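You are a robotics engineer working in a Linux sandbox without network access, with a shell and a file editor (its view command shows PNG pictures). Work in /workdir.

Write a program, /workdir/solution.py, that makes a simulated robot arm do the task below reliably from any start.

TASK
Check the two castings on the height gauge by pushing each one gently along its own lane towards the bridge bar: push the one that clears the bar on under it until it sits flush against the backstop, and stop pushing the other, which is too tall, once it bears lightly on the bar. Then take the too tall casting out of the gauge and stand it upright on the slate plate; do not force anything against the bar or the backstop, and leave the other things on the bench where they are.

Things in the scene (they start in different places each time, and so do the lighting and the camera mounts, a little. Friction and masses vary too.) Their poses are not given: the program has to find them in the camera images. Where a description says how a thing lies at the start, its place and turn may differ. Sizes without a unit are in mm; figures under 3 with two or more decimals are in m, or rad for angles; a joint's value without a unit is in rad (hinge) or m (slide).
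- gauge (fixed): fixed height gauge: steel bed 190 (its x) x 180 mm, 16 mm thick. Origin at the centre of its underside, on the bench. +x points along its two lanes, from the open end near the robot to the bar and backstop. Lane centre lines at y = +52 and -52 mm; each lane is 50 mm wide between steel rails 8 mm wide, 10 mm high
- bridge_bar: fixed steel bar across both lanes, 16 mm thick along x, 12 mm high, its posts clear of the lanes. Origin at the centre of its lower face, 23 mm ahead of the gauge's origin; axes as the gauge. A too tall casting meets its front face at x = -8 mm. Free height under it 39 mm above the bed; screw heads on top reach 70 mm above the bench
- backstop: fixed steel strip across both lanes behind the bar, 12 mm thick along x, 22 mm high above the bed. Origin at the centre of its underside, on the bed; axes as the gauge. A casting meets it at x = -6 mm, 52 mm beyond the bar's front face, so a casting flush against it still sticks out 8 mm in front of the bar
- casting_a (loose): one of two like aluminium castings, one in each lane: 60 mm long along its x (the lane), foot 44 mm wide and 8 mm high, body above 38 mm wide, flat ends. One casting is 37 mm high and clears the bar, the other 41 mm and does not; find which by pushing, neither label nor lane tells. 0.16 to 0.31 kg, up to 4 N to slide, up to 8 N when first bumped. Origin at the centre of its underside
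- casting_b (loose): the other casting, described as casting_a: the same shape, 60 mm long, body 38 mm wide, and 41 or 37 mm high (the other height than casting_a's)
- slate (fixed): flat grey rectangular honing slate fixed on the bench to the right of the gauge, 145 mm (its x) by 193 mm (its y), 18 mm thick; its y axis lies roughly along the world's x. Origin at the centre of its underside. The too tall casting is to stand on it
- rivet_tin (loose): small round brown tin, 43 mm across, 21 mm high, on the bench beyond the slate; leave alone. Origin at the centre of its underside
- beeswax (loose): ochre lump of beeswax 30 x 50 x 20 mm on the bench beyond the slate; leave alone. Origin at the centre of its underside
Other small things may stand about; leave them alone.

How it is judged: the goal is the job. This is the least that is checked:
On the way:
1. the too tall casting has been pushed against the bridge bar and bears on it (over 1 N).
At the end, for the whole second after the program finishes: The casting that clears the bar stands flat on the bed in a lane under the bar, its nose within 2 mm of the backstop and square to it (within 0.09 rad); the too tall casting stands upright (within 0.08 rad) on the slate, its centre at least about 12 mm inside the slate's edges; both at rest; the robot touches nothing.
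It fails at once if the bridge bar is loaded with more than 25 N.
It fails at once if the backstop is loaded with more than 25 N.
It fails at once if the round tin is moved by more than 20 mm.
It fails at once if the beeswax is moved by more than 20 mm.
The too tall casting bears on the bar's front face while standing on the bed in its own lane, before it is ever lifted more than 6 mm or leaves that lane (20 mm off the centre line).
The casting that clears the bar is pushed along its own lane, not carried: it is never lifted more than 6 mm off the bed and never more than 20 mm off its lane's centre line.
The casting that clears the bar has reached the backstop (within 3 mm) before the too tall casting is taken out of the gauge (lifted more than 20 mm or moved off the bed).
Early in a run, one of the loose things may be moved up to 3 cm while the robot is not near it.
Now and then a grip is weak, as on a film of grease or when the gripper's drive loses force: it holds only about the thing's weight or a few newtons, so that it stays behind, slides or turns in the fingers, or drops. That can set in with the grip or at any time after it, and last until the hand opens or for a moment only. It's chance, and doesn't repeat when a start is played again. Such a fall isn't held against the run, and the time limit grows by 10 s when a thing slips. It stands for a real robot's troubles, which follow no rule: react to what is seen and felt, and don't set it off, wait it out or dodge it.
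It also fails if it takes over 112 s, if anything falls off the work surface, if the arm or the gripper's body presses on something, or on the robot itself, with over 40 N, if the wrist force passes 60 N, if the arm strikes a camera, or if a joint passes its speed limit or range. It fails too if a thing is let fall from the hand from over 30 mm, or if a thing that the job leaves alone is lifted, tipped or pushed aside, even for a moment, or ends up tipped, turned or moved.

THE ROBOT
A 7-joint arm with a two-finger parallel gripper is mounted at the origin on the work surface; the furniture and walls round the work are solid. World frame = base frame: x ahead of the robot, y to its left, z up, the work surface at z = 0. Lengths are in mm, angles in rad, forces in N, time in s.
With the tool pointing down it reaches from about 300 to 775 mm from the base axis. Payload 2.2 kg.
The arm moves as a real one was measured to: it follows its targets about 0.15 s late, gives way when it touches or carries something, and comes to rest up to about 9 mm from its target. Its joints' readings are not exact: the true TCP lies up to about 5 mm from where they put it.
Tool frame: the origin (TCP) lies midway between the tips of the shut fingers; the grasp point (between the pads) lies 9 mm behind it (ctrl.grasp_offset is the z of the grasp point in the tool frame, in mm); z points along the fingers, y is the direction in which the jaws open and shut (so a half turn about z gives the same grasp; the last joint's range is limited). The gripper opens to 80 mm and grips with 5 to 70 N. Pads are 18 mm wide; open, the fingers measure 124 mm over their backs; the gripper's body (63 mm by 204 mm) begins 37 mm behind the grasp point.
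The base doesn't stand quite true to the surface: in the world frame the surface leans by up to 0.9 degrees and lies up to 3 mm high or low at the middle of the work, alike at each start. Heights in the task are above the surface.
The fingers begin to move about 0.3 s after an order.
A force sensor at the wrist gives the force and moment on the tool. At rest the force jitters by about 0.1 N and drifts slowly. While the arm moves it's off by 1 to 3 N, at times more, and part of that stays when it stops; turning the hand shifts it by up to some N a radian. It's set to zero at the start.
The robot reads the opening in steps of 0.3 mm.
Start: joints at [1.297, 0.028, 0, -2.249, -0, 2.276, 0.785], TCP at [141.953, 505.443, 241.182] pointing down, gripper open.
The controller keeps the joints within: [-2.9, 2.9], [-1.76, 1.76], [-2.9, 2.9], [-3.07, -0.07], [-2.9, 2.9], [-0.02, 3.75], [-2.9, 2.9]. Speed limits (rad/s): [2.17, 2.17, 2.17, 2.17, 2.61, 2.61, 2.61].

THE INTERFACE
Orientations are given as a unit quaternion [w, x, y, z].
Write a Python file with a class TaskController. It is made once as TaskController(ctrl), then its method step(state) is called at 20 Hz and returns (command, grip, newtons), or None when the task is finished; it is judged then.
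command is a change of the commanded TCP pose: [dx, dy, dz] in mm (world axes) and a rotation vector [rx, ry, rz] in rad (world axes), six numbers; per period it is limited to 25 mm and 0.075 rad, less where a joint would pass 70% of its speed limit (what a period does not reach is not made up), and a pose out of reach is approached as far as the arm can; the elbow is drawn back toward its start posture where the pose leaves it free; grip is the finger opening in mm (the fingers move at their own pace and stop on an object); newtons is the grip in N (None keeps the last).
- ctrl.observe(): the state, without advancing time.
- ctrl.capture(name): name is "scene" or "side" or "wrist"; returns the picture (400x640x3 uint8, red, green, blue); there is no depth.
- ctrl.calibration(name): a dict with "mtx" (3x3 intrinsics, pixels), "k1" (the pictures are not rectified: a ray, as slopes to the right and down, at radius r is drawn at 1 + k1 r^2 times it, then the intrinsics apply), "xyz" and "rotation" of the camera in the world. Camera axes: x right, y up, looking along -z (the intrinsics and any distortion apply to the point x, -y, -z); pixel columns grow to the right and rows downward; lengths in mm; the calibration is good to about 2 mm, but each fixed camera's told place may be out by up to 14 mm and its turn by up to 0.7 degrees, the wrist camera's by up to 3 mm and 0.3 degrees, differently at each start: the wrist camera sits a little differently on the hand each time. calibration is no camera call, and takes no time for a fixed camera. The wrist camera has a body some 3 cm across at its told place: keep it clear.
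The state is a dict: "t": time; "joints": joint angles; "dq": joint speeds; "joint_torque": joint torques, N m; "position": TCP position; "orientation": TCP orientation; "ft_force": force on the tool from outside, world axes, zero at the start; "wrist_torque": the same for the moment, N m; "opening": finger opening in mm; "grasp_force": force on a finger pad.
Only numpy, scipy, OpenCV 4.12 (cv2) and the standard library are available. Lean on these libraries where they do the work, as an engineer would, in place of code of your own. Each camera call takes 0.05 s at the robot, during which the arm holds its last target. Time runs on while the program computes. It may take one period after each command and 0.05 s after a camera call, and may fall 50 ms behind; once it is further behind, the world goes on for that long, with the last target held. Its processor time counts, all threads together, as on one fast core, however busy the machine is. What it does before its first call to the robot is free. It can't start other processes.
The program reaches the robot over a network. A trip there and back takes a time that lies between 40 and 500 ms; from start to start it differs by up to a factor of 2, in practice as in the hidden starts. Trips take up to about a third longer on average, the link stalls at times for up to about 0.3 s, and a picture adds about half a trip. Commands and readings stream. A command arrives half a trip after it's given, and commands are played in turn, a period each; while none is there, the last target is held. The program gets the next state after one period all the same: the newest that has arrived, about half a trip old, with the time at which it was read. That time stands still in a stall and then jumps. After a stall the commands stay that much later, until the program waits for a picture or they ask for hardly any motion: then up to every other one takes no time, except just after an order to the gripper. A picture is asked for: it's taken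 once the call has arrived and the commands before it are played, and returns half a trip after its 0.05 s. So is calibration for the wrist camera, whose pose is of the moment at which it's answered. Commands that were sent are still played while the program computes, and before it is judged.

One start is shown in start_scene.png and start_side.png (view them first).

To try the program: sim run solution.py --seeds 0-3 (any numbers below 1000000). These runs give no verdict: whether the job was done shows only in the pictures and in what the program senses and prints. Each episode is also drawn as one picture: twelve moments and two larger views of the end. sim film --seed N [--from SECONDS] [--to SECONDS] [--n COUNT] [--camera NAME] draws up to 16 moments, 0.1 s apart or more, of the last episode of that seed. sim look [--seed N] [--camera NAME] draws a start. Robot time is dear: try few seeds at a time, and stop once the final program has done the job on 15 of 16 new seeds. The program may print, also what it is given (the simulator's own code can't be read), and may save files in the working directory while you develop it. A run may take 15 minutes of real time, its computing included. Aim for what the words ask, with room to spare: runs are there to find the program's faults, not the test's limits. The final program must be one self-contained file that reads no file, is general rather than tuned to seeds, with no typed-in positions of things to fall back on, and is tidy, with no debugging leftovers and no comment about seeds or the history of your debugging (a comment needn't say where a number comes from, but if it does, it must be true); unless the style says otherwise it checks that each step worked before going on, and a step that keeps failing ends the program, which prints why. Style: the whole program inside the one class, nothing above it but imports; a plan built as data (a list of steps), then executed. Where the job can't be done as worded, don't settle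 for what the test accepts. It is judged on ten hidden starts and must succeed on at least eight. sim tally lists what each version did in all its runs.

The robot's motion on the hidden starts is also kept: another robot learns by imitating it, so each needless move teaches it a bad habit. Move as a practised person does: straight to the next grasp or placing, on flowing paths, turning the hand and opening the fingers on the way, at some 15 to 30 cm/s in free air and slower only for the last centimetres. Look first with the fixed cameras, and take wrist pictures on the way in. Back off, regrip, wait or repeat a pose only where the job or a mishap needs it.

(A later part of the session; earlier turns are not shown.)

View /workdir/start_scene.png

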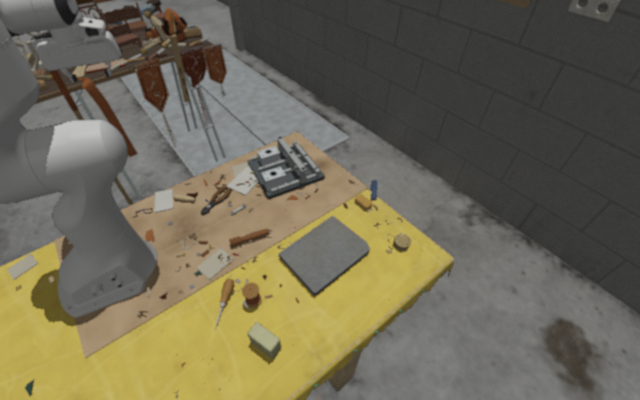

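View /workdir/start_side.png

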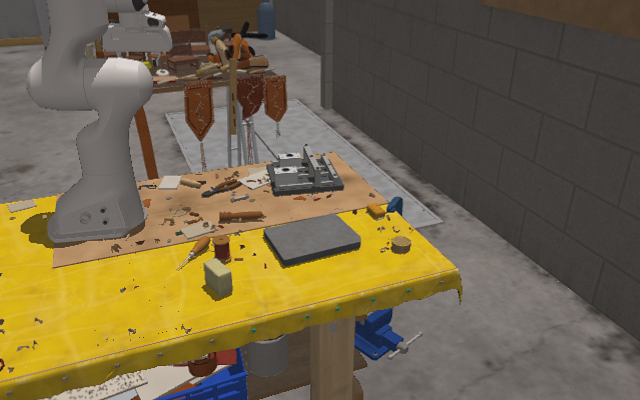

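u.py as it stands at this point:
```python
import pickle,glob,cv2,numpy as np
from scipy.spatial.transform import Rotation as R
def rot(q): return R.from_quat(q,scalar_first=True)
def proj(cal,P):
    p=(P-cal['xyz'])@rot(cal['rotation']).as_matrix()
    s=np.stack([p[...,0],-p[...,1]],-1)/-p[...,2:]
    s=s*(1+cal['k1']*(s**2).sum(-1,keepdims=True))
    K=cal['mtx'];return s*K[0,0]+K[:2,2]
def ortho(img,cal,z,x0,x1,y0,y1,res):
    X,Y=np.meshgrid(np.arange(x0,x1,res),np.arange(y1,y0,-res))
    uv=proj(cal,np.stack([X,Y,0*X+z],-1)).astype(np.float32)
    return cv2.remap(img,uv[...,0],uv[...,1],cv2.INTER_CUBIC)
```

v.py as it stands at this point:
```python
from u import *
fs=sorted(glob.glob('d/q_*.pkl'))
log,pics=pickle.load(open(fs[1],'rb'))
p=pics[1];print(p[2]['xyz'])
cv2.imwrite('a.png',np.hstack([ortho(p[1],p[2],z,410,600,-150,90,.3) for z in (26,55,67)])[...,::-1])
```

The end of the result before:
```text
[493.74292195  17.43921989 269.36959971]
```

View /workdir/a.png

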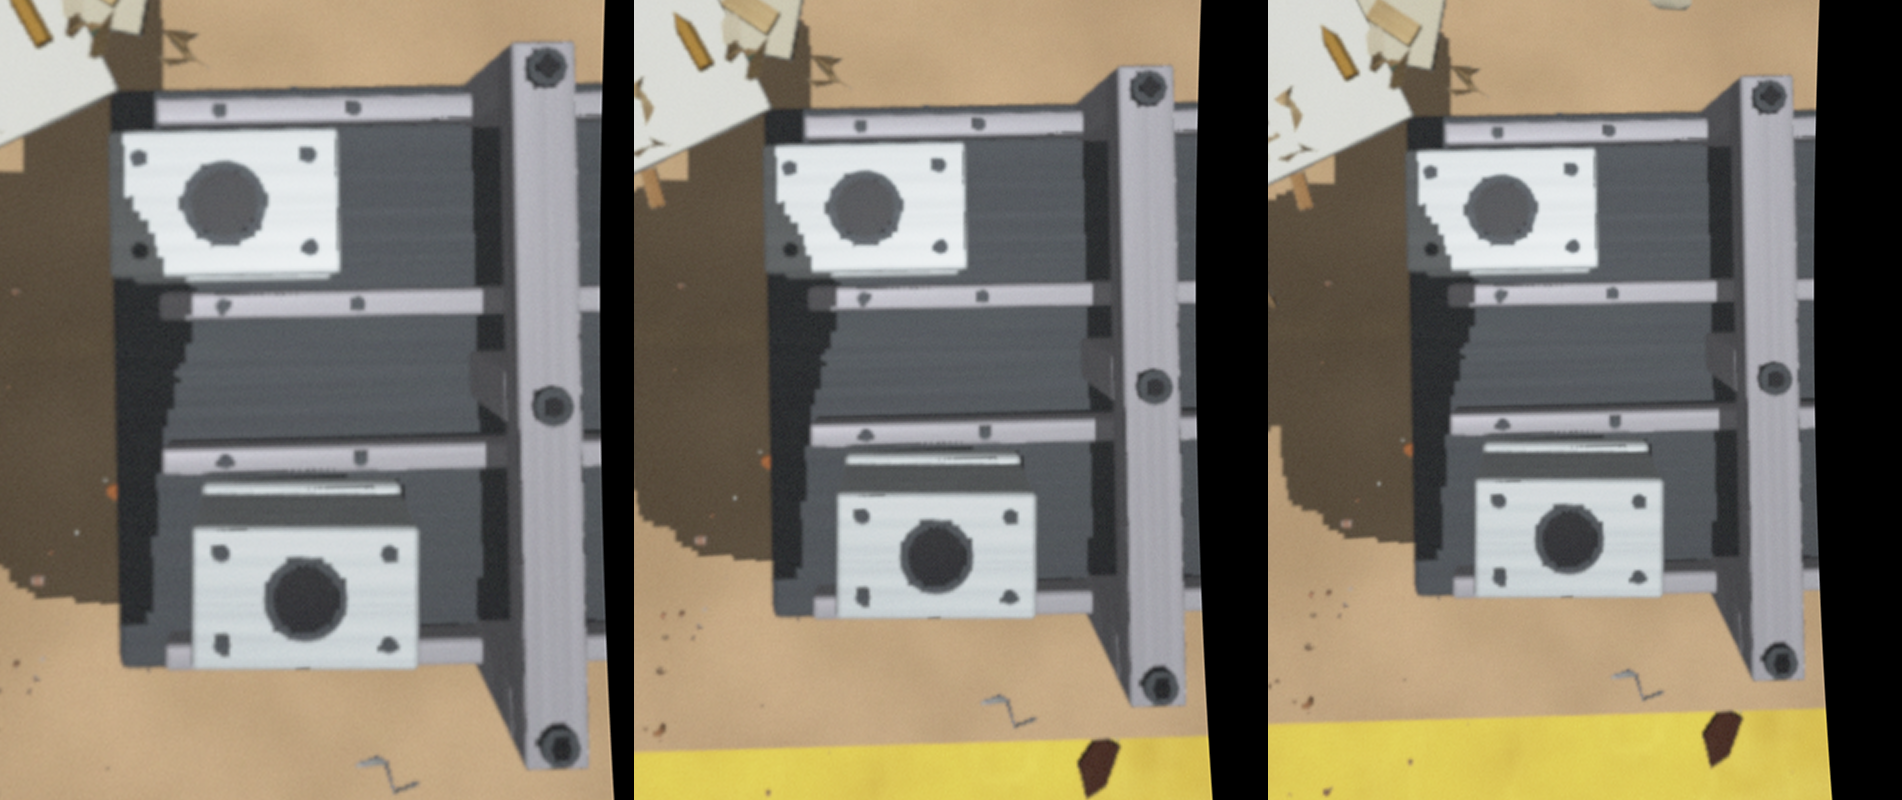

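```bash
cd /workdir; cat > solution.py <<'E'
import cv2
import numpy as np
from scipy.optimize import minimize
from scipy.spatial.transform import Rotation, Slerp


class TaskController:
    """Checks two castings on the height gauge and stands the too tall one on the slate.

    Lengths are in mm, angles in rad, forces in N. A pose is [x, y, z, yaw]. The plan is
    a list of steps; each step is a generator that yields one command per period.
    """

    class Mishap(Exception):
        """A step's check did not hold."""

    PERIOD = 0.05
    TRIES = 4

    # Gauge, in its own frame.
    BED_TOP = 16.0
    LANE_Y = {"left": 52.0, "right": -52.0}
    BAR_FACE = 15.0
    BACKSTOP_FACE = 67.0
    # Castings and slate.
    LENGTH, WIDTH, TALL, MEAN_HEIGHT = 60.0, 38.0, 41.0, 39.0
    SLATE_SIZE, SLATE_TOP = (193.0, 145.0), 18.0

    # Hand.
    PUSH_TILT = 0.2         # fingertips lead, which keeps the hand's body off the bar
    PUSH_OPENING = 10.0     # two contact points keep the casting square
    PUSH_HEIGHT = 15.0      # TCP above the bed
    TIP_LEAD = 8.0          # the fingers touch this far ahead of the TCP
    GRASP_HEIGHT = 19.0     # TCP above the casting's underside
    GRASP_OPENING = 62.0
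    GRIP_FORCE = 45.0

    # Motion, in mm/s, mm/s^2 and rad/s.
    FAST, NEAR, SLIDE, CREEP = 280.0, 110.0, 40.0, 11.0
    ACCEL = 600.0
    TURN_RATE = 0.9

    def __init__(self, ctrl):
        self.ctrl = ctrl
        self.gauge_model = self.make_gauge_model()
        self.casting_model = self.make_casting_model()
        self.plan = [
            # name, action, arguments, step to go back to after a mishap
            ("survey", self.survey, (), "survey"),
            ("view gauge", self.view_gauge, (), "view gauge"),
            ("push left", self.push, ("left",), "view gauge"),
            ("push right", self.push, ("right",), "view gauge"),
            ("sort", self.sort, (), "view gauge"),
            ("grasp", self.grasp, (), "find casting"),
            ("carry", self.carry, (), "find casting"),
            ("set down", self.set_down, (), "find casting"),
        ]
        self.commands = self.execute()
        self.stops = {}

    def step(self, state):
        self.state = state
        return next(self.commands, None)

    def execute(self):
        self.ref = np.array(self.state["position"], float)
        self.ref_turn = self.rotation(self.state["orientation"])
        self.trim = np.zeros(3)
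        self.trail = [self.ref]
        self.opening, self.newtons = 80.0, self.GRIP_FORCE
        for name, action, arguments, _ in self.plan:
            print(name, self.state["t"])
            try:
                yield from action(*arguments)
            except self.Mishap as m:
                print(m)
                return

    # ------------------------------------------------------------------ steps

    def survey(self):
        """Find the gauge and the slate roughly, from the fixed camera."""
        mount = self.ctrl.calibration("wrist")
        state = self.ctrl.observe()
        to_tool = self.rotation(state["orientation"]).inv()
        self.mount = dict(mount, xyz=to_tool.apply(mount["xyz"] - state["position"]),
                          rotation=to_tool * self.rotation(mount["rotation"]))
        view = self.picture("scene")
        self.gauge = self.spot_gauge(view)
        self.slate = self.spot_slate(view)
        self.rough_gauge = self.gauge
        print(self.gauge, self.slate)
        yield from self.hold(1)

    def view_gauge(self):
        """Measure the gauge and the castings from the wrist, on the way in."""
        self.opening = self.PUSH_OPENING
        yield from self.travel([(self.on_gauge(-75, 25, 165), self.FAST)],
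                               self.hand(self.gauge[3], self.PUSH_TILT))
        yield from self.hold(4)
        self.measure_gauge(self.picture("wrist"))
        print(self.gauge, self.castings)

    def push(self, lane):
        """Push a lane's casting until it bears on the bar or on the backstop."""
        x, y = self.castings[lane][0], self.LANE_Y[lane]
        z = self.BED_TOP + self.PUSH_HEIGHT
        behind = x - self.LENGTH / 2 - self.TIP_LEAD - 14
        here = self.to_gauge(self.ref)
        path = []
        if here[2] < 70:
            path.append((self.on_gauge(here[0] - 20, here[1], 80), self.NEAR))
        path += [(self.on_gauge(behind - 6, y, 80), self.FAST),
                 (self.on_gauge(behind - 2, y, z), self.NEAR),
                 (self.on_gauge(behind + 6, y, z), self.SLIDE)]
        yield from self.travel(path, self.hand(self.gauge[3], self.PUSH_TILT), end_speed=25)
        along = self.on_gauge(1, 0, 0) - self.on_gauge(0, 0, 0)
        zero = self.force(6)
        faces = np.array([self.BAR_FACE, self.BACKSTOP_FACE])
        speed = 25.0
        while True:
            nose = self.to_gauge(self.state["position"])[0] + self.TIP_LEAD + self.LENGTH
            aim = self.to_gauge(self.ref)[0] + self.TIP_LEAD + self.LENGTH
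            load = (zero - self.force(2)) @ along
            near = np.any((aim > faces - 6) & (nose < faces + 6))
            if load > 8 and near or load > 14:
                break
            wanted = self.CREEP if near else self.SLIDE
            speed += np.clip(wanted - speed, -15, 8)
            if aim > self.BACKSTOP_FACE + 25:
                break
            yield self.command(self.ref + along * speed * self.PERIOD)
        yield from self.hold(12)
        self.stops[lane] = self.to_gauge(self.state["position"])[0] + self.TIP_LEAD + self.LENGTH
        print(lane, nose, aim, load, self.stops[lane], (zero - self.force(2)) @ along)
        yield from self.travel([(self.ref - 18 * along, self.NEAR)])

    def sort(self):
        lane = min(self.stops, key=self.stops.get)
        self.tall = np.r_[self.on_gauge(self.stops[lane] - self.LENGTH / 2, self.LANE_Y[lane], self.BED_TOP), self.gauge[3]]
        yield from ()

    def grasp(self):
        here = self.to_gauge(self.ref)
        grip = self.tall[:3] + [0, 0, self.GRASP_HEIGHT]
        yield from self.travel([(self.on_gauge(here[0] - 3, here[1], 80), self.NEAR)])
        self.opening = self.GRASP_OPENING
        yield from self.travel([(grip + [0, 0, 50], self.FAST), (grip, 60)], self.hand(self.tall[3], 0))
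        yield from self.hold(4)
        self.opening = 20
        yield from self.hold(25)
        print(self.state["opening"], self.state["grasp_force"])

    def carry(self):
        here = self.to_gauge(self.ref)
        target = self.slate[:2] + self.gauge[:2] - self.rough_gauge[:2]
        z = self.gauge[2] + self.SLATE_TOP + self.GRASP_HEIGHT
        yield from self.travel([(self.on_gauge(here[0] - 18, here[1], here[2] + 45), self.NEAR),
                                (np.r_[target, z + 40], self.FAST), (np.r_[target, z + 12], self.NEAR)], end_speed=20)

    def set_down(self):
        zero = self.force(4)
        for _ in range(40):
            if (self.force(2) - zero)[2] > 6:
                break
            yield self.command(self.ref - [0, 0, 0.8])
        print(self.state["position"], self.force(1) - zero)
        self.opening = self.GRASP_OPENING
        yield from self.hold(14)
        yield from self.travel([(self.ref + [0, 0, 80], self.FAST)])
        yield from self.hold(4)
        self.picture("wrist")

    # ----------------------------------------------------------------- motion

    @staticmethod
    def rotation(quaternion):
        return Rotation.from_quat(quaternion, scalar_first=True)

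    @staticmethod
    def hand(yaw, tilt):
        """Hand pointing down, jaws across the heading yaw, fingertips tilted forward."""
        return Rotation.from_euler("ZYX", [yaw, -tilt, np.pi])

    def on_gauge(self, x, y, z):
        return self.gauge[:3] + Rotation.from_euler("z", self.gauge[3]).apply([x, y, z])

    def to_gauge(self, point):
        return Rotation.from_euler("z", -self.gauge[3]).apply(point - self.gauge[:3])

    def force(self, count):
        return np.mean(self.forces[-count:], axis=0)

    def command(self, point, turn=None):
        """Move the reference pose, trimming away the arm's offset from its recent path."""
        turn = self.ref_turn if turn is None else turn
        self.forces = getattr(self, "forces", [])[-20:] + [self.state["ft_force"]]
        self.trail = self.trail[-15:] + [point]
        trail = np.array(self.trail)
        change = np.zeros(3)
        if np.linalg.norm(trail[-1] - trail[0]) < 70:
            fine = np.linspace(trail[:-1], trail[1:], 6).reshape(-1, 3) - self.state["position"]
            offset = fine[np.argmin(np.linalg.norm(fine, axis=1))]
            change = np.clip(self.trim + 0.06 * offset, -9, 9) - self.trim
        move = np.r_[point - self.ref + change, (turn * self.ref_turn.inv()).as_rotvec()]
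        self.ref, self.ref_turn, self.trim = point, turn, self.trim + change
        return move, self.opening, self.newtons

    def hold(self, periods):
        for _ in range(periods):
            yield self.command(self.ref)

    def travel(self, legs, turn=None, end_speed=0.0):
        """Follow (point, speed) legs with rounded corners, turning the hand on the way."""
        corners = [self.ref] + [np.asarray(point, float) for point, _ in legs]
        points, limits = [self.ref], [0.0]
        for i, (_, speed) in enumerate(legs):
            a, b = corners[i], corners[i + 1]
            c = corners[min(i + 2, len(legs))]
            before, after = np.linalg.norm(b - a) + 1e-6, np.linalg.norm(c - b) + 1e-6
            cut_in, cut_out = min(25, 0.45 * before), min(25, 0.45 * after)
            enter = b - (b - a) * cut_in / before if i + 1 < len(legs) else b
            line = np.linspace(points[-1], enter, 30)[1:]
            points += list(line)
            limits += [speed] * len(line)
            if i + 1 < len(legs):
                leave = b + (c - b) * cut_out / after
                u = np.linspace(0, 1, 16)[1:, None]
                points += list((1 - u) ** 2 * enter + 2 * u * (1 - u) * b + u ** 2 * leave)
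                limits += list(np.linspace(speed, legs[i + 1][1], len(u)))
        points, speeds = np.array(points), np.array(limits)
        gaps = np.linalg.norm(np.diff(points, axis=0), axis=1) + 1e-9
        heading = np.diff(points, axis=0) / gaps[:, None]
        bend = np.linalg.norm(np.diff(heading, axis=0), axis=1) / np.maximum(gaps[1:], gaps[:-1])
        speeds[1:-1] = np.minimum(speeds[1:-1], np.sqrt(1.5 * self.ACCEL / (bend + 1e-9)))
        speeds[-1] = end_speed
        for i in range(1, len(speeds)):
            speeds[i] = min(speeds[i], np.sqrt(speeds[i - 1] ** 2 + 2 * self.ACCEL * gaps[i - 1]))
        for i in range(len(speeds) - 2, -1, -1):
            speeds[i] = min(speeds[i], np.sqrt(speeds[i + 1] ** 2 + 2 * self.ACCEL * gaps[i]))
        times = np.r_[0, np.cumsum(2 * gaps / (speeds[1:] + speeds[:-1]))]
        turn = self.ref_turn if turn is None else turn
        turning = Slerp([0, 1], Rotation.concatenate([self.ref_turn, turn]))
        duration = max(times[-1], 1.5 * (turn * self.ref_turn.inv()).magnitude() / self.TURN_RATE)
        count = int(np.ceil(duration / self.PERIOD))
        for share in np.arange(1, count + 1) / count:
            point = np.array([np.interp(share * times[-1], times, axis) for axis in points.T])
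            u = min(share / 0.85, 1.0)
            yield self.command(point, turning(u * u * (3 - 2 * u)))

    # ----------------------------------------------------------------- vision

    def picture(self, name):
        """Take a picture; return it with the camera's pose and its log brightness."""
        image = self.ctrl.capture(name)
        if name == "wrist":
            self.state = self.ctrl.observe()
            turn = self.rotation(self.state["orientation"])
            camera = dict(self.mount, xyz=self.state["position"] + turn.apply(self.mount["xyz"]),
                          rotation=turn * self.mount["rotation"])
        else:
            camera = dict(self.ctrl.calibration(name))
            camera["rotation"] = self.rotation(camera["rotation"])
        return self.make_view(image, camera)

    @staticmethod
    def make_view(image, camera):
        grey = cv2.cvtColor(image, cv2.COLOR_RGB2GRAY).astype(np.float32)
        return dict(camera, image=image, shade=cv2.GaussianBlur(np.log(grey + 10), (0, 0), 0.8),
                    axes=camera["rotation"].as_matrix() * [1, -1, -1])

    @staticmethod
    def sample(view, layer, points):
        """Values of an image layer where a (rows, columns, 3) array of world points is drawn."""
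        local = (points - view["xyz"].astype(np.float32)) @ view["axes"].astype(np.float32)
        u, v = local[..., 0] / local[..., 2], local[..., 1] / local[..., 2]
        scale = 1 + view["k1"] * np.minimum(u * u + v * v, 2)
        (fx, _, cx), (_, fy, cy) = view["mtx"][:2].tolist()
        return cv2.remap(layer, (fx * scale * u + cx).astype(np.float32),
                         (fy * scale * v + cy).astype(np.float32), cv2.INTER_LINEAR,
                         borderMode=cv2.BORDER_REPLICATE)

    @staticmethod
    def line_edge(start, end, z, bright, count):
        """Rows [point, direction of the brighter side] along a level edge."""
        return np.array([[[*point, z], [*bright, 0]] for point in np.linspace(start, end, count)])

    @staticmethod
    def disc_edge(x, y, z, radius, count):
        """The same for the rim of a dark disc."""
        angles = np.linspace(0, 2 * np.pi, count, endpoint=False)
        return np.array([[[x + radius * c, y + radius * s, z], [c, s, 0]]
                         for c, s in zip(np.cos(angles), np.sin(angles))])

    def make_gauge_model(self):
        """Edges of the dark bed, the bright rails and bar, and the bar's screw heads."""
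        edges = [self.line_edge((-95, -85), (-95, 85), 16, (-1, 0), 14)]
        for side in (-1, 1):
            edges.append(self.line_edge((-90, 90 * side), (5, 90 * side), 16, (0, side), 6))
            edges.append(self.line_edge((23 + 8 * side, -76), (23 + 8 * side, 76), 67, (-side, 0), 18))
            for rail in (-81, -23, 23, 81):
                y = rail + 4 * side
                edges.append(self.line_edge((-78, y), (5, y), 26, (0, -side), 6))
        edges += [self.disc_edge(23, y, 70, 5, 8) for y in (-85, 0, 85)]
        return np.concatenate(edges).astype(np.float32)

    def make_casting_model(self):
        """Edges of a casting's bright top, with its dark bore and four small holes."""
        x, y = self.LENGTH / 2, self.WIDTH / 2
        edges = [self.disc_edge(0, 0, 0, 11, 24)]
        for side in (-1, 1):
            edges.append(self.line_edge((3 - x, y * side), (x - 3, y * side), 0, (0, -side), 10))
            edges.append(self.line_edge((x * side, 3 - y), (x * side, y - 3), 0, (-side, 0), 7))
            edges += [self.disc_edge(22.3 * end, 12 * side, 0, 2.2, 4) for end in (-1, 1)]
        return np.concatenate(edges).astype(np.float32)

    def contrast(self, view, model, poses, reach):
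        """How well each pose [x, y, z, yaw(, pitch, roll)] puts the model on edges, up to 1."""
        poses = np.atleast_2d(poses)
        turns = Rotation.from_euler("ZYX"[:poses.shape[1] - 3], poses[:, 3:]).as_matrix()
        probes = np.concatenate([model[:, 0] + reach * model[:, 1], model[:, 0] - reach * model[:, 1]])
        points = probes @ turns.transpose(0, 2, 1).astype(np.float32) + poses[:, None, :3].astype(np.float32)
        bright, dark = np.split(self.sample(view, view["shade"], points), 2, axis=1)
        return np.tanh((bright - dark) / 0.5).mean(axis=1)

    def fit(self, view, model, guess, spans, pitch, reaches):
        """Search x, y and yaw within spans of the guess, then polish all of the pose."""
        size = np.abs(model[:, 0, :2]).max()
        units = np.r_[1, 1, 2, np.full(len(guess) - 3, 1 / size)]
        grids = [np.arange(-span, span + 1e-6, pitch * unit) for span, unit in zip(spans, units[[0, 1, 3]])]
        shifts = np.stack(np.meshgrid(*grids), axis=-1).reshape(-1, 3)
        poses = np.tile(guess, (len(shifts), 1))
        poses[:, [0, 1, 3]] += shifts
        pose = poses[np.argmax(self.contrast(view, model, poses, reaches[0]))]
        for reach in reaches:
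            result = minimize(lambda p: -self.contrast(view, model, p * units, reach)[0], pose / units,
                              method="Nelder-Mead",
                              options=dict(initial_simplex=pose / units + reach * np.eye(len(pose) + 1, len(pose)),
                                           xatol=0.1, fatol=1e-3))
            pose = result.x * units
        return pose, -result.fun

    def matches(self, view, layer, z, area, template, yaws, count):
        """Best places (score, pose) of a template in a top view of the area at height z, 2 mm a pixel."""
        xs, ys = np.meshgrid(np.arange(*area[0], 2.0), np.arange(*area[1], 2.0))
        top = self.sample(view, layer, np.dstack([xs, ys, np.full_like(xs, z)]).astype(np.float32))
        rows, columns = template.shape
        scores = []
        for yaw in yaws:
            spin = cv2.getRotationMatrix2D((columns // 2, rows // 2), -np.degrees(yaw), 1)
            turned = cv2.warpAffine(template, spin, (columns, rows), borderMode=cv2.BORDER_REPLICATE)
            scores.append(cv2.matchTemplate(top, turned, cv2.TM_CCOEFF_NORMED))
        best, which = np.max(scores, axis=0), np.argmax(scores, axis=0)
        found = []
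        for _ in range(count):
            _, score, _, (i, j) = cv2.minMaxLoc(best)
            centre = (j + rows // 2, i + columns // 2)
            found.append((score, np.array([xs[centre], ys[centre], z, yaws[which[j, i]]])))
            cv2.circle(best, (i, j), 15, -1, -1)
        return found

    def spot_castings(self, view, z, area, yaws, count):
        template = np.full((33, 37), 0.4, np.float32)
        template[7:26, 4:33] = 1
        cv2.circle(template, (18, 16), 5, 0.15, -1)
        layer = view["image"].min(axis=2).astype(np.float32)
        return self.matches(view, layer, z, area, cv2.GaussianBlur(template, (0, 0), 1.2), yaws, count)

    def spot_gauge(self, view):
        """The gauge's pose, found from the two castings that stand side by side on it."""
        found = self.spot_castings(view, self.BED_TOP + self.MEAN_HEIGHT, ((250, 800), (-450, 450)), (-0.1, 0.1), 5)
        pairs = [(a + b, (p + q) / 2) for a, p in found for b, q in found
                 if 85 < p[1] - q[1] < 125 and abs(p[0] - q[0]) < 75]
        if not pairs:
            raise self.Mishap("no pair of castings in the picture")
        x, y = max(pairs, key=lambda pair: pair[0])[1][:2]
        pose, score = self.fit(view, self.gauge_model, np.array([x + 45, y, 0, 0]), (28, 16, 0.3), 4, (3,))
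        print("spot gauge", score, [round(f[0], 2) for f in found])
        if score < 0.1:
            raise self.Mishap("no gauge round the castings")
        return pose

    def spot_slate(self, view):
        """The slate's pose: a grey rectangle on the coloured bench, right of the gauge."""
        saturation = cv2.cvtColor(view["image"], cv2.COLOR_RGB2HSV)[..., 1]
        grey = np.clip((90 - saturation.astype(np.float32)) / 40, 0, 1)
        columns, rows = (int(size / 2) for size in self.SLATE_SIZE)
        template = np.pad(np.ones((rows | 1, columns | 1), np.float32), 12)
        area = ((150, 850), (self.gauge[1] - 600, self.gauge[1] - 50))
        (score, pose), = self.matches(view, grey, self.SLATE_TOP, area, template, np.arange(-0.3, 0.31, 0.1), 1)
        print("slate", score)
        if score < 0.6:
            raise self.Mishap("no slate in the picture")
        return pose

    def measure_gauge(self, view):
        """Refine the gauge's pose and find each casting's centre in the gauge's frame."""
        gauge, score = self.fit(view, self.gauge_model, self.gauge, (30, 30, 0.07), 3, (3, 1.2))
        print("gauge", score)
        if score < 0.35:
            raise self.Mishap("the wrist picture does not show the gauge")
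        self.gauge, self.castings = gauge, {}
        for lane, y in self.LANE_Y.items():
            guess = np.r_[self.on_gauge(-40, y, self.BED_TOP + self.MEAN_HEIGHT), gauge[3]]
            pose, score = self.fit(view, self.casting_model, guess, (50, 14, 0), 2, (2, 1))
            self.castings[lane] = self.to_gauge(pose[:3])
            print(lane, score, pose[3] - gauge[3])
            if score < 0.4:
                raise self.Mishap(f"no casting seen in the {lane} lane")
E
cat > v.py <<'E'
from u import *
import time
from solution import TaskController as TC
np.set_printoptions(precision=3,suppress=True)
cv2.setNumThreads(1)
def mk(c,im,cal): return c.make_view(im,dict(cal,rotation=rot(cal['rotation'])))
def draw(im,cal,model,pose):
    P=R.from_euler('z',pose[3]).apply(model[:,0])+pose[:3]
    for u,v in proj(cal,P): cv2.circle(im,(int(round(u)),int(round(v))),1,(255,0,0),-1)
for f in sorted(glob.glob('d/p_*.pkl')):
    o=pickle.load(open(f,'rb'));c=TC(None);t=time.process_time()
    v=mk(c,*o['scene']);c.gauge=c.spot_gauge(v);print(c.gauge,c.spot_slate(v),time.process_time()-t)
ims=[]
for f in sorted(glob.glob('d/q_*.pkl')):
    log,pics=pickle.load(open(f,'rb'));c=TC(None)
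    c.gauge=g=c.spot_gauge(mk(c,*pics[0][1:3]));print('==',g)
    for p in pics[1:3]:
        c.gauge=g;t=time.process_time()
        c.measure_gauge(mk(c,*p[1:3]));print(c.gauge,c.castings,time.process_time()-t)
        im=p[1].copy();draw(im,p[2],c.gauge_model,c.gauge)
        for q in c.castings.values(): draw(im,p[2],c.casting_model,np.r_[c.on_gauge(*q),c.gauge[3]])
        ims.append(im)
cv2.imwrite('a.png',np.vstack([np.hstack(ims[0:3:2]),np.hstack(ims[4::2])])[...,::-1])
E
OMP_NUM_THREADS=1 python3 v.py
```

View /workdir/a.png

```text
spot gauge 0.2711057662963867 [0.93, 0.85, 0.54, 0.53, 0.53]
slate 0.9322541952133179
[519.135 -37.764  10.535  -0.008] [ 448.    -287.764   18.       0.   ] 0.07039881999999997
spot gauge 0.2020619809627533 [0.91, 0.9, 0.57, 0.55, 0.52]
slate 0.9488028883934021
[517.258 -44.2    -0.467  -0.191] [ 374.  -312.2   18.     0.1] 0.056356740000000016
spot gauge 0.23876522481441498 [0.93, 0.87, 0.55, 0.5, 0.49]
slate 0.9389000535011292
[505.042  -5.11   21.553   0.084] [ 436.   -317.11   18.     -0.1 ] 0.05429403999999993
spot gauge 0.26691195368766785 [0.91, 0.89, 0.55, 0.49, 0.49]
slate 0.9545565247535706
[519.116 -52.061   9.295  -0.155] [ 442.    -316.061   18.       0.1  ] 0.052305889999999966
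spot gauge 0.24121002852916718 [0.94, 0.91, 0.57, 0.56, 0.56]
slate 0.9592345952987671
[501.191 -47.543  12.999  -0.156] [ 408.    -317.543   18.       0.1  ] 0.05000163000000002
spot gauge 0.2991010844707489 [0.95, 0.88, 0.55, 0.54, 0.52]
slate 0.9420285224914551
[516.522 -56.715   6.87   -0.086] [ 440.    -352.715   18.       0.   ] 0.054876040000000015
spot gauge 0.2020619809627533 [0.91, 0.9, 0.57, 0.55, 0.52]
== [517.258 -44.2    -0.467  -0.191]
gauge 0.6127923130989075
left 0.8974103331565857 -0.030116393018965487
right 0.7661542296409607 0.014925614707214957
[517.953 -44.961  -0.368  -0.148] {'left': array([-35.764,  52.76 ,  56.98 ]), 'right': array([-44.179, -52.134,  53.541])} 0.05478974999999997
gauge 0.45786547660827637
left 0.787466824054718 -0.027816551356462133
right 0.744997501373291 0.022092359912100595
[518.038 -42.968   0.121  -0.15 ] {'left': array([-35.775,  53.474,  58.067]), 'right': array([-43.693, -53.128,  51.554])} 0.05668998000000003
spot gauge 0.2711057662963867 [0.93, 0.85, 0.54, 0.53, 0.53]
== [519.135 -37.764  10.535  -0.008]
gauge 0.6066237688064575
left 0.7523854970932007 -0.003287603504413209
right 0.7697657346725464 -0.018636518455181585
[537.818 -23.293   0.358   0.02 ] {'left': array([-57.456,  51.918,  57.251]), 'right': array([-38.257, -53.416,  52.772])} 0.05535849000000004
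gauge 0.18582327663898468
Traceback (most recent call last):
  File "/workdir/v.py", line 19, in <module>
    c.measure_gauge(mk(c,*p[1:3]));print(c.gauge,c.castings,time.process_time()-t)
    ~~~~~~~~~~~~~~~^^^^^^^^^^^^^^^
  File "/workdir/solution.py", line 401, in measure_gauge
    raise self.Mishap("the wrist picture does not show the gauge")
solution.TaskController.Mishap: the wrist picture does not show the gauge
```

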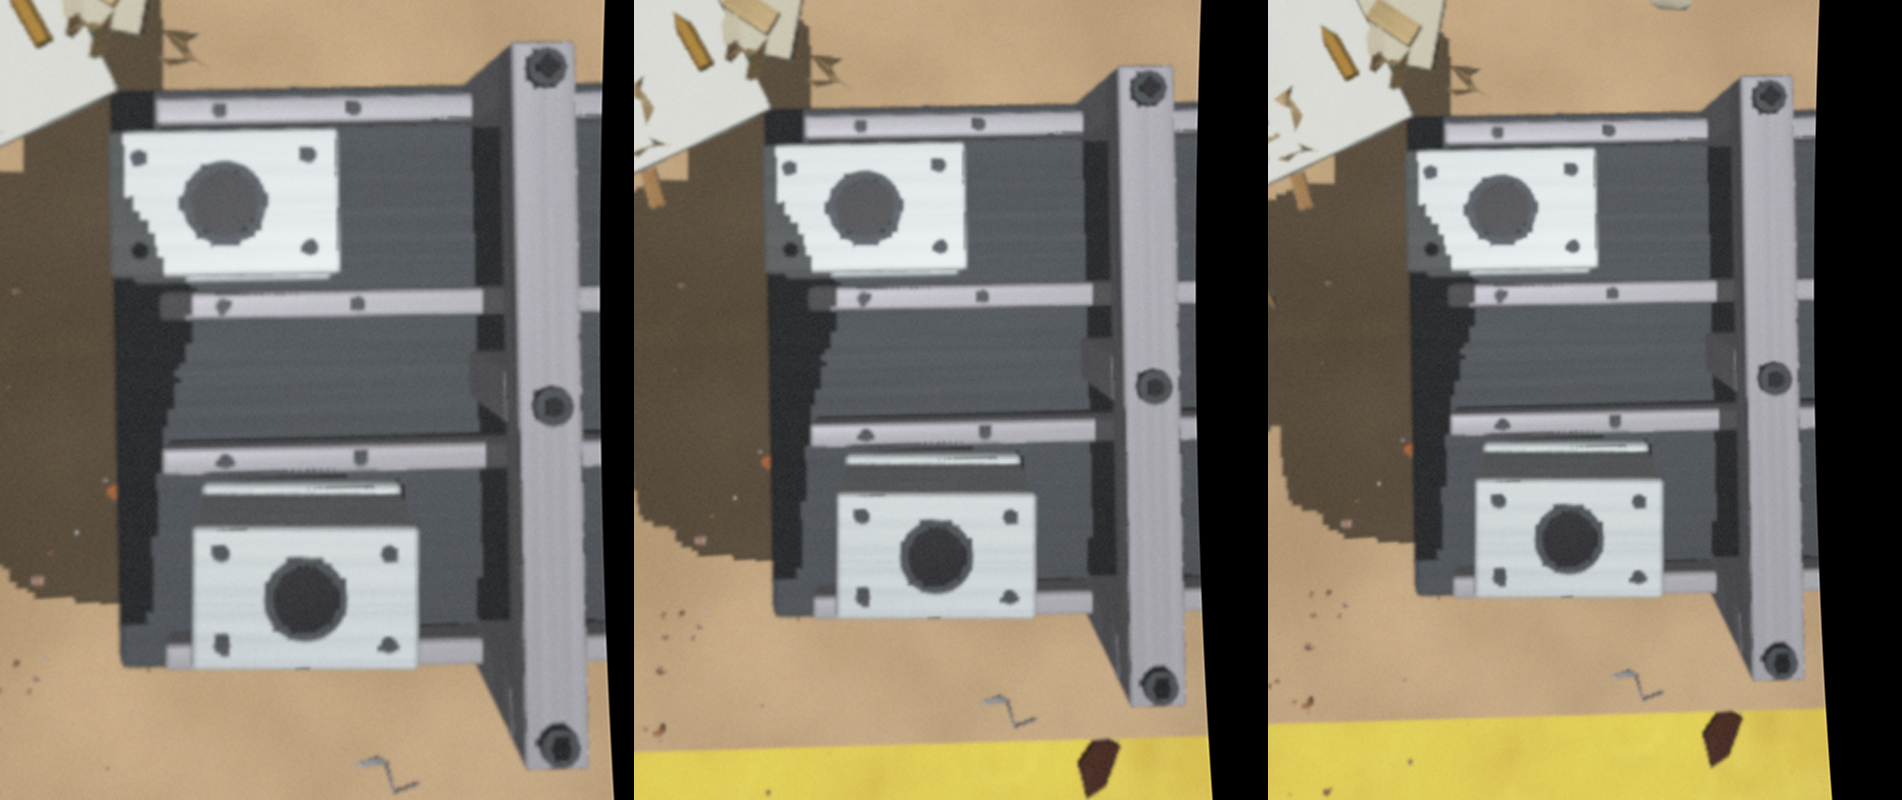

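```bash
cd /workdir; python3 - <<'E'
s=open('solution.py').read()
a=s.index('    def fit(');b=s.index('    def matches(')
s=s[:a]+'''    def search(self, view, model, guess, spans, pitch):
        """Best (pose, score) on a grid of x, y and yaw within the spans of the guess."""
        pitches = (pitch, pitch, pitch / np.abs(model[:, 0]).max())
        grids = [np.linspace(-span, span, 2 * int(span / gap) + 1) for span, gap in zip(spans, pitches)]
        shifts = np.stack(np.meshgrid(*grids), axis=-1).reshape(-1, 3)
        poses = np.tile(guess, (len(shifts), 1))
        poses[:, [0, 1, 3]] += shifts
        scores = self.contrast(view, model, poses, pitch)
        return poses[np.argmax(scores)], scores.max()

    def polish(self, view, model, pose):
        """Best (pose, score) near the given pose, with all of its numbers free."""
        units = np.r_[1, 1, 2, np.full(len(pose) - 3, 1 / np.abs(model[:, 0]).max())]
        for reach in (2.5, 1.1):
            simplex = pose / units + reach * np.eye(len(pose) + 1, len(pose))
            result = minimize(lambda p: -self.contrast(view, model, p * units, reach)[0], pose / units,
                              method="Nelder-Mead", options=dict(initial_simplex=simplex, xatol=0.1, fatol=1e-3))
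            pose = result.x * units
        return pose, -result.fun

'''+s[b:]
s=s.replace("self.fit(view, self.gauge_model, np.array([x + 45, y, 0, 0]), (28, 16, 0.3), 4, (3,))","self.search(view, self.gauge_model, np.array([x + 45, y, 0, 0]), (28, 8, 0.3), 3)")
s=s.replace("gauge, score = self.fit(view, self.gauge_model, self.gauge, (30, 30, 0.07), 3, (3, 1.2))","gauge, _ = self.search(view, self.gauge_model, self.gauge, (33, 33, 0.1), 3)\n        gauge, score = self.polish(view, self.gauge_model, gauge)")
s=s.replace("pose, score = self.fit(view, self.casting_model, guess, (50, 14, 0), 2, (2, 1))","pose, _ = self.search(view, self.casting_model, guess, (50, 16, 0), 2)\n            pose, score = self.polish(view, self.casting_model, pose)")
open('solution.py','w').write(s)
E
OMP_NUM_THREADS=1 python3 v.py
```

View /workdir/a.png

```text
spot gauge 0.25682384 [0.93, 0.85, 0.54, 0.53, 0.53]
slate 0.9320321679115295
[526. -28.   0.   0.] [ 448. -288.   18.    0.] 0.04940409000000001
spot gauge 0.18191096 [0.91, 0.9, 0.57, 0.55, 0.52]
slate 0.9491557478904724
[515.667 -42.      0.     -0.167] [ 374.  -312.    18.     0.1] 0.045580040000000044
spot gauge 0.19856189 [0.93, 0.87, 0.55, 0.5, 0.49]
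slate 0.9404479265213013
[519.   16.    0.    0.1] [ 436.  -316.    18.    -0.1] 0.039597119999999986
spot gauge 0.20364007 [0.91, 0.89, 0.55, 0.49, 0.49]
slate 0.9534067511558533
[527.    -39.      0.     -0.167] [ 442.  -315.    18.     0.1] 0.03999385000000005
spot gauge 0.22480853 [0.94, 0.91, 0.57, 0.56, 0.56]
slate 0.9586449265480042
[508.667 -38.      0.     -0.167] [ 408.  -316.    18.     0.1] 0.03914001000000006
spot gauge 0.28087145 [0.95, 0.88, 0.55, 0.54, 0.52]
slate 0.9406030178070068
[519.333 -50.      0.     -0.067] [ 440. -354.   18.    0.] 0.04072701000000001
spot gauge 0.18191096 [0.91, 0.9, 0.57, 0.55, 0.52]
== [515.667 -42.      0.     -0.167]
gauge 0.5948705077171326
left 0.9108366966247559 -0.029055586657894567
right 0.7852228879928589 0.014100358636517984
[518.013 -45.04   -0.423  -0.149] {'left': array([-35.867,  52.773,  56.812]), 'right': array([-44.274, -52.333,  53.11 ])} 0.07425235000000008
gauge 0.4512665569782257
left 0.812491774559021 -0.028902912584245488
right 0.76024329662323 0.021900080137954747
[518.036 -42.974   0.077  -0.148] {'left': array([-35.662,  53.535,  57.873]), 'right': array([-43.775, -53.206,  51.377])} 0.06864945
spot gauge 0.25682384 [0.93, 0.85, 0.54, 0.53, 0.53]
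== [526. -28.   0.   0.]
gauge 0.5897204279899597
left 0.7743823528289795 -0.004702832842331934
right 0.7877837419509888 -0.022649610610725086
[537.874 -23.158   0.594   0.022] {'left': array([-57.363,  51.811,  57.294]), 'right': array([-38.424, -53.667,  52.082])} 0.06743962999999997
gauge 0.33363425731658936
Traceback (most recent call last):
  File "/workdir/v.py", line 19, in <module>
    c.measure_gauge(mk(c,*p[1:3]));print(c.gauge,c.castings,time.process_time()-t)
    ~~~~~~~~~~~~~~~^^^^^^^^^^^^^^^
  File "/workdir/solution.py", line 405, in measure_gauge
    raise self.Mishap("the wrist picture does not show the gauge")
solution.TaskController.Mishap: the wrist picture does not show the gauge
```

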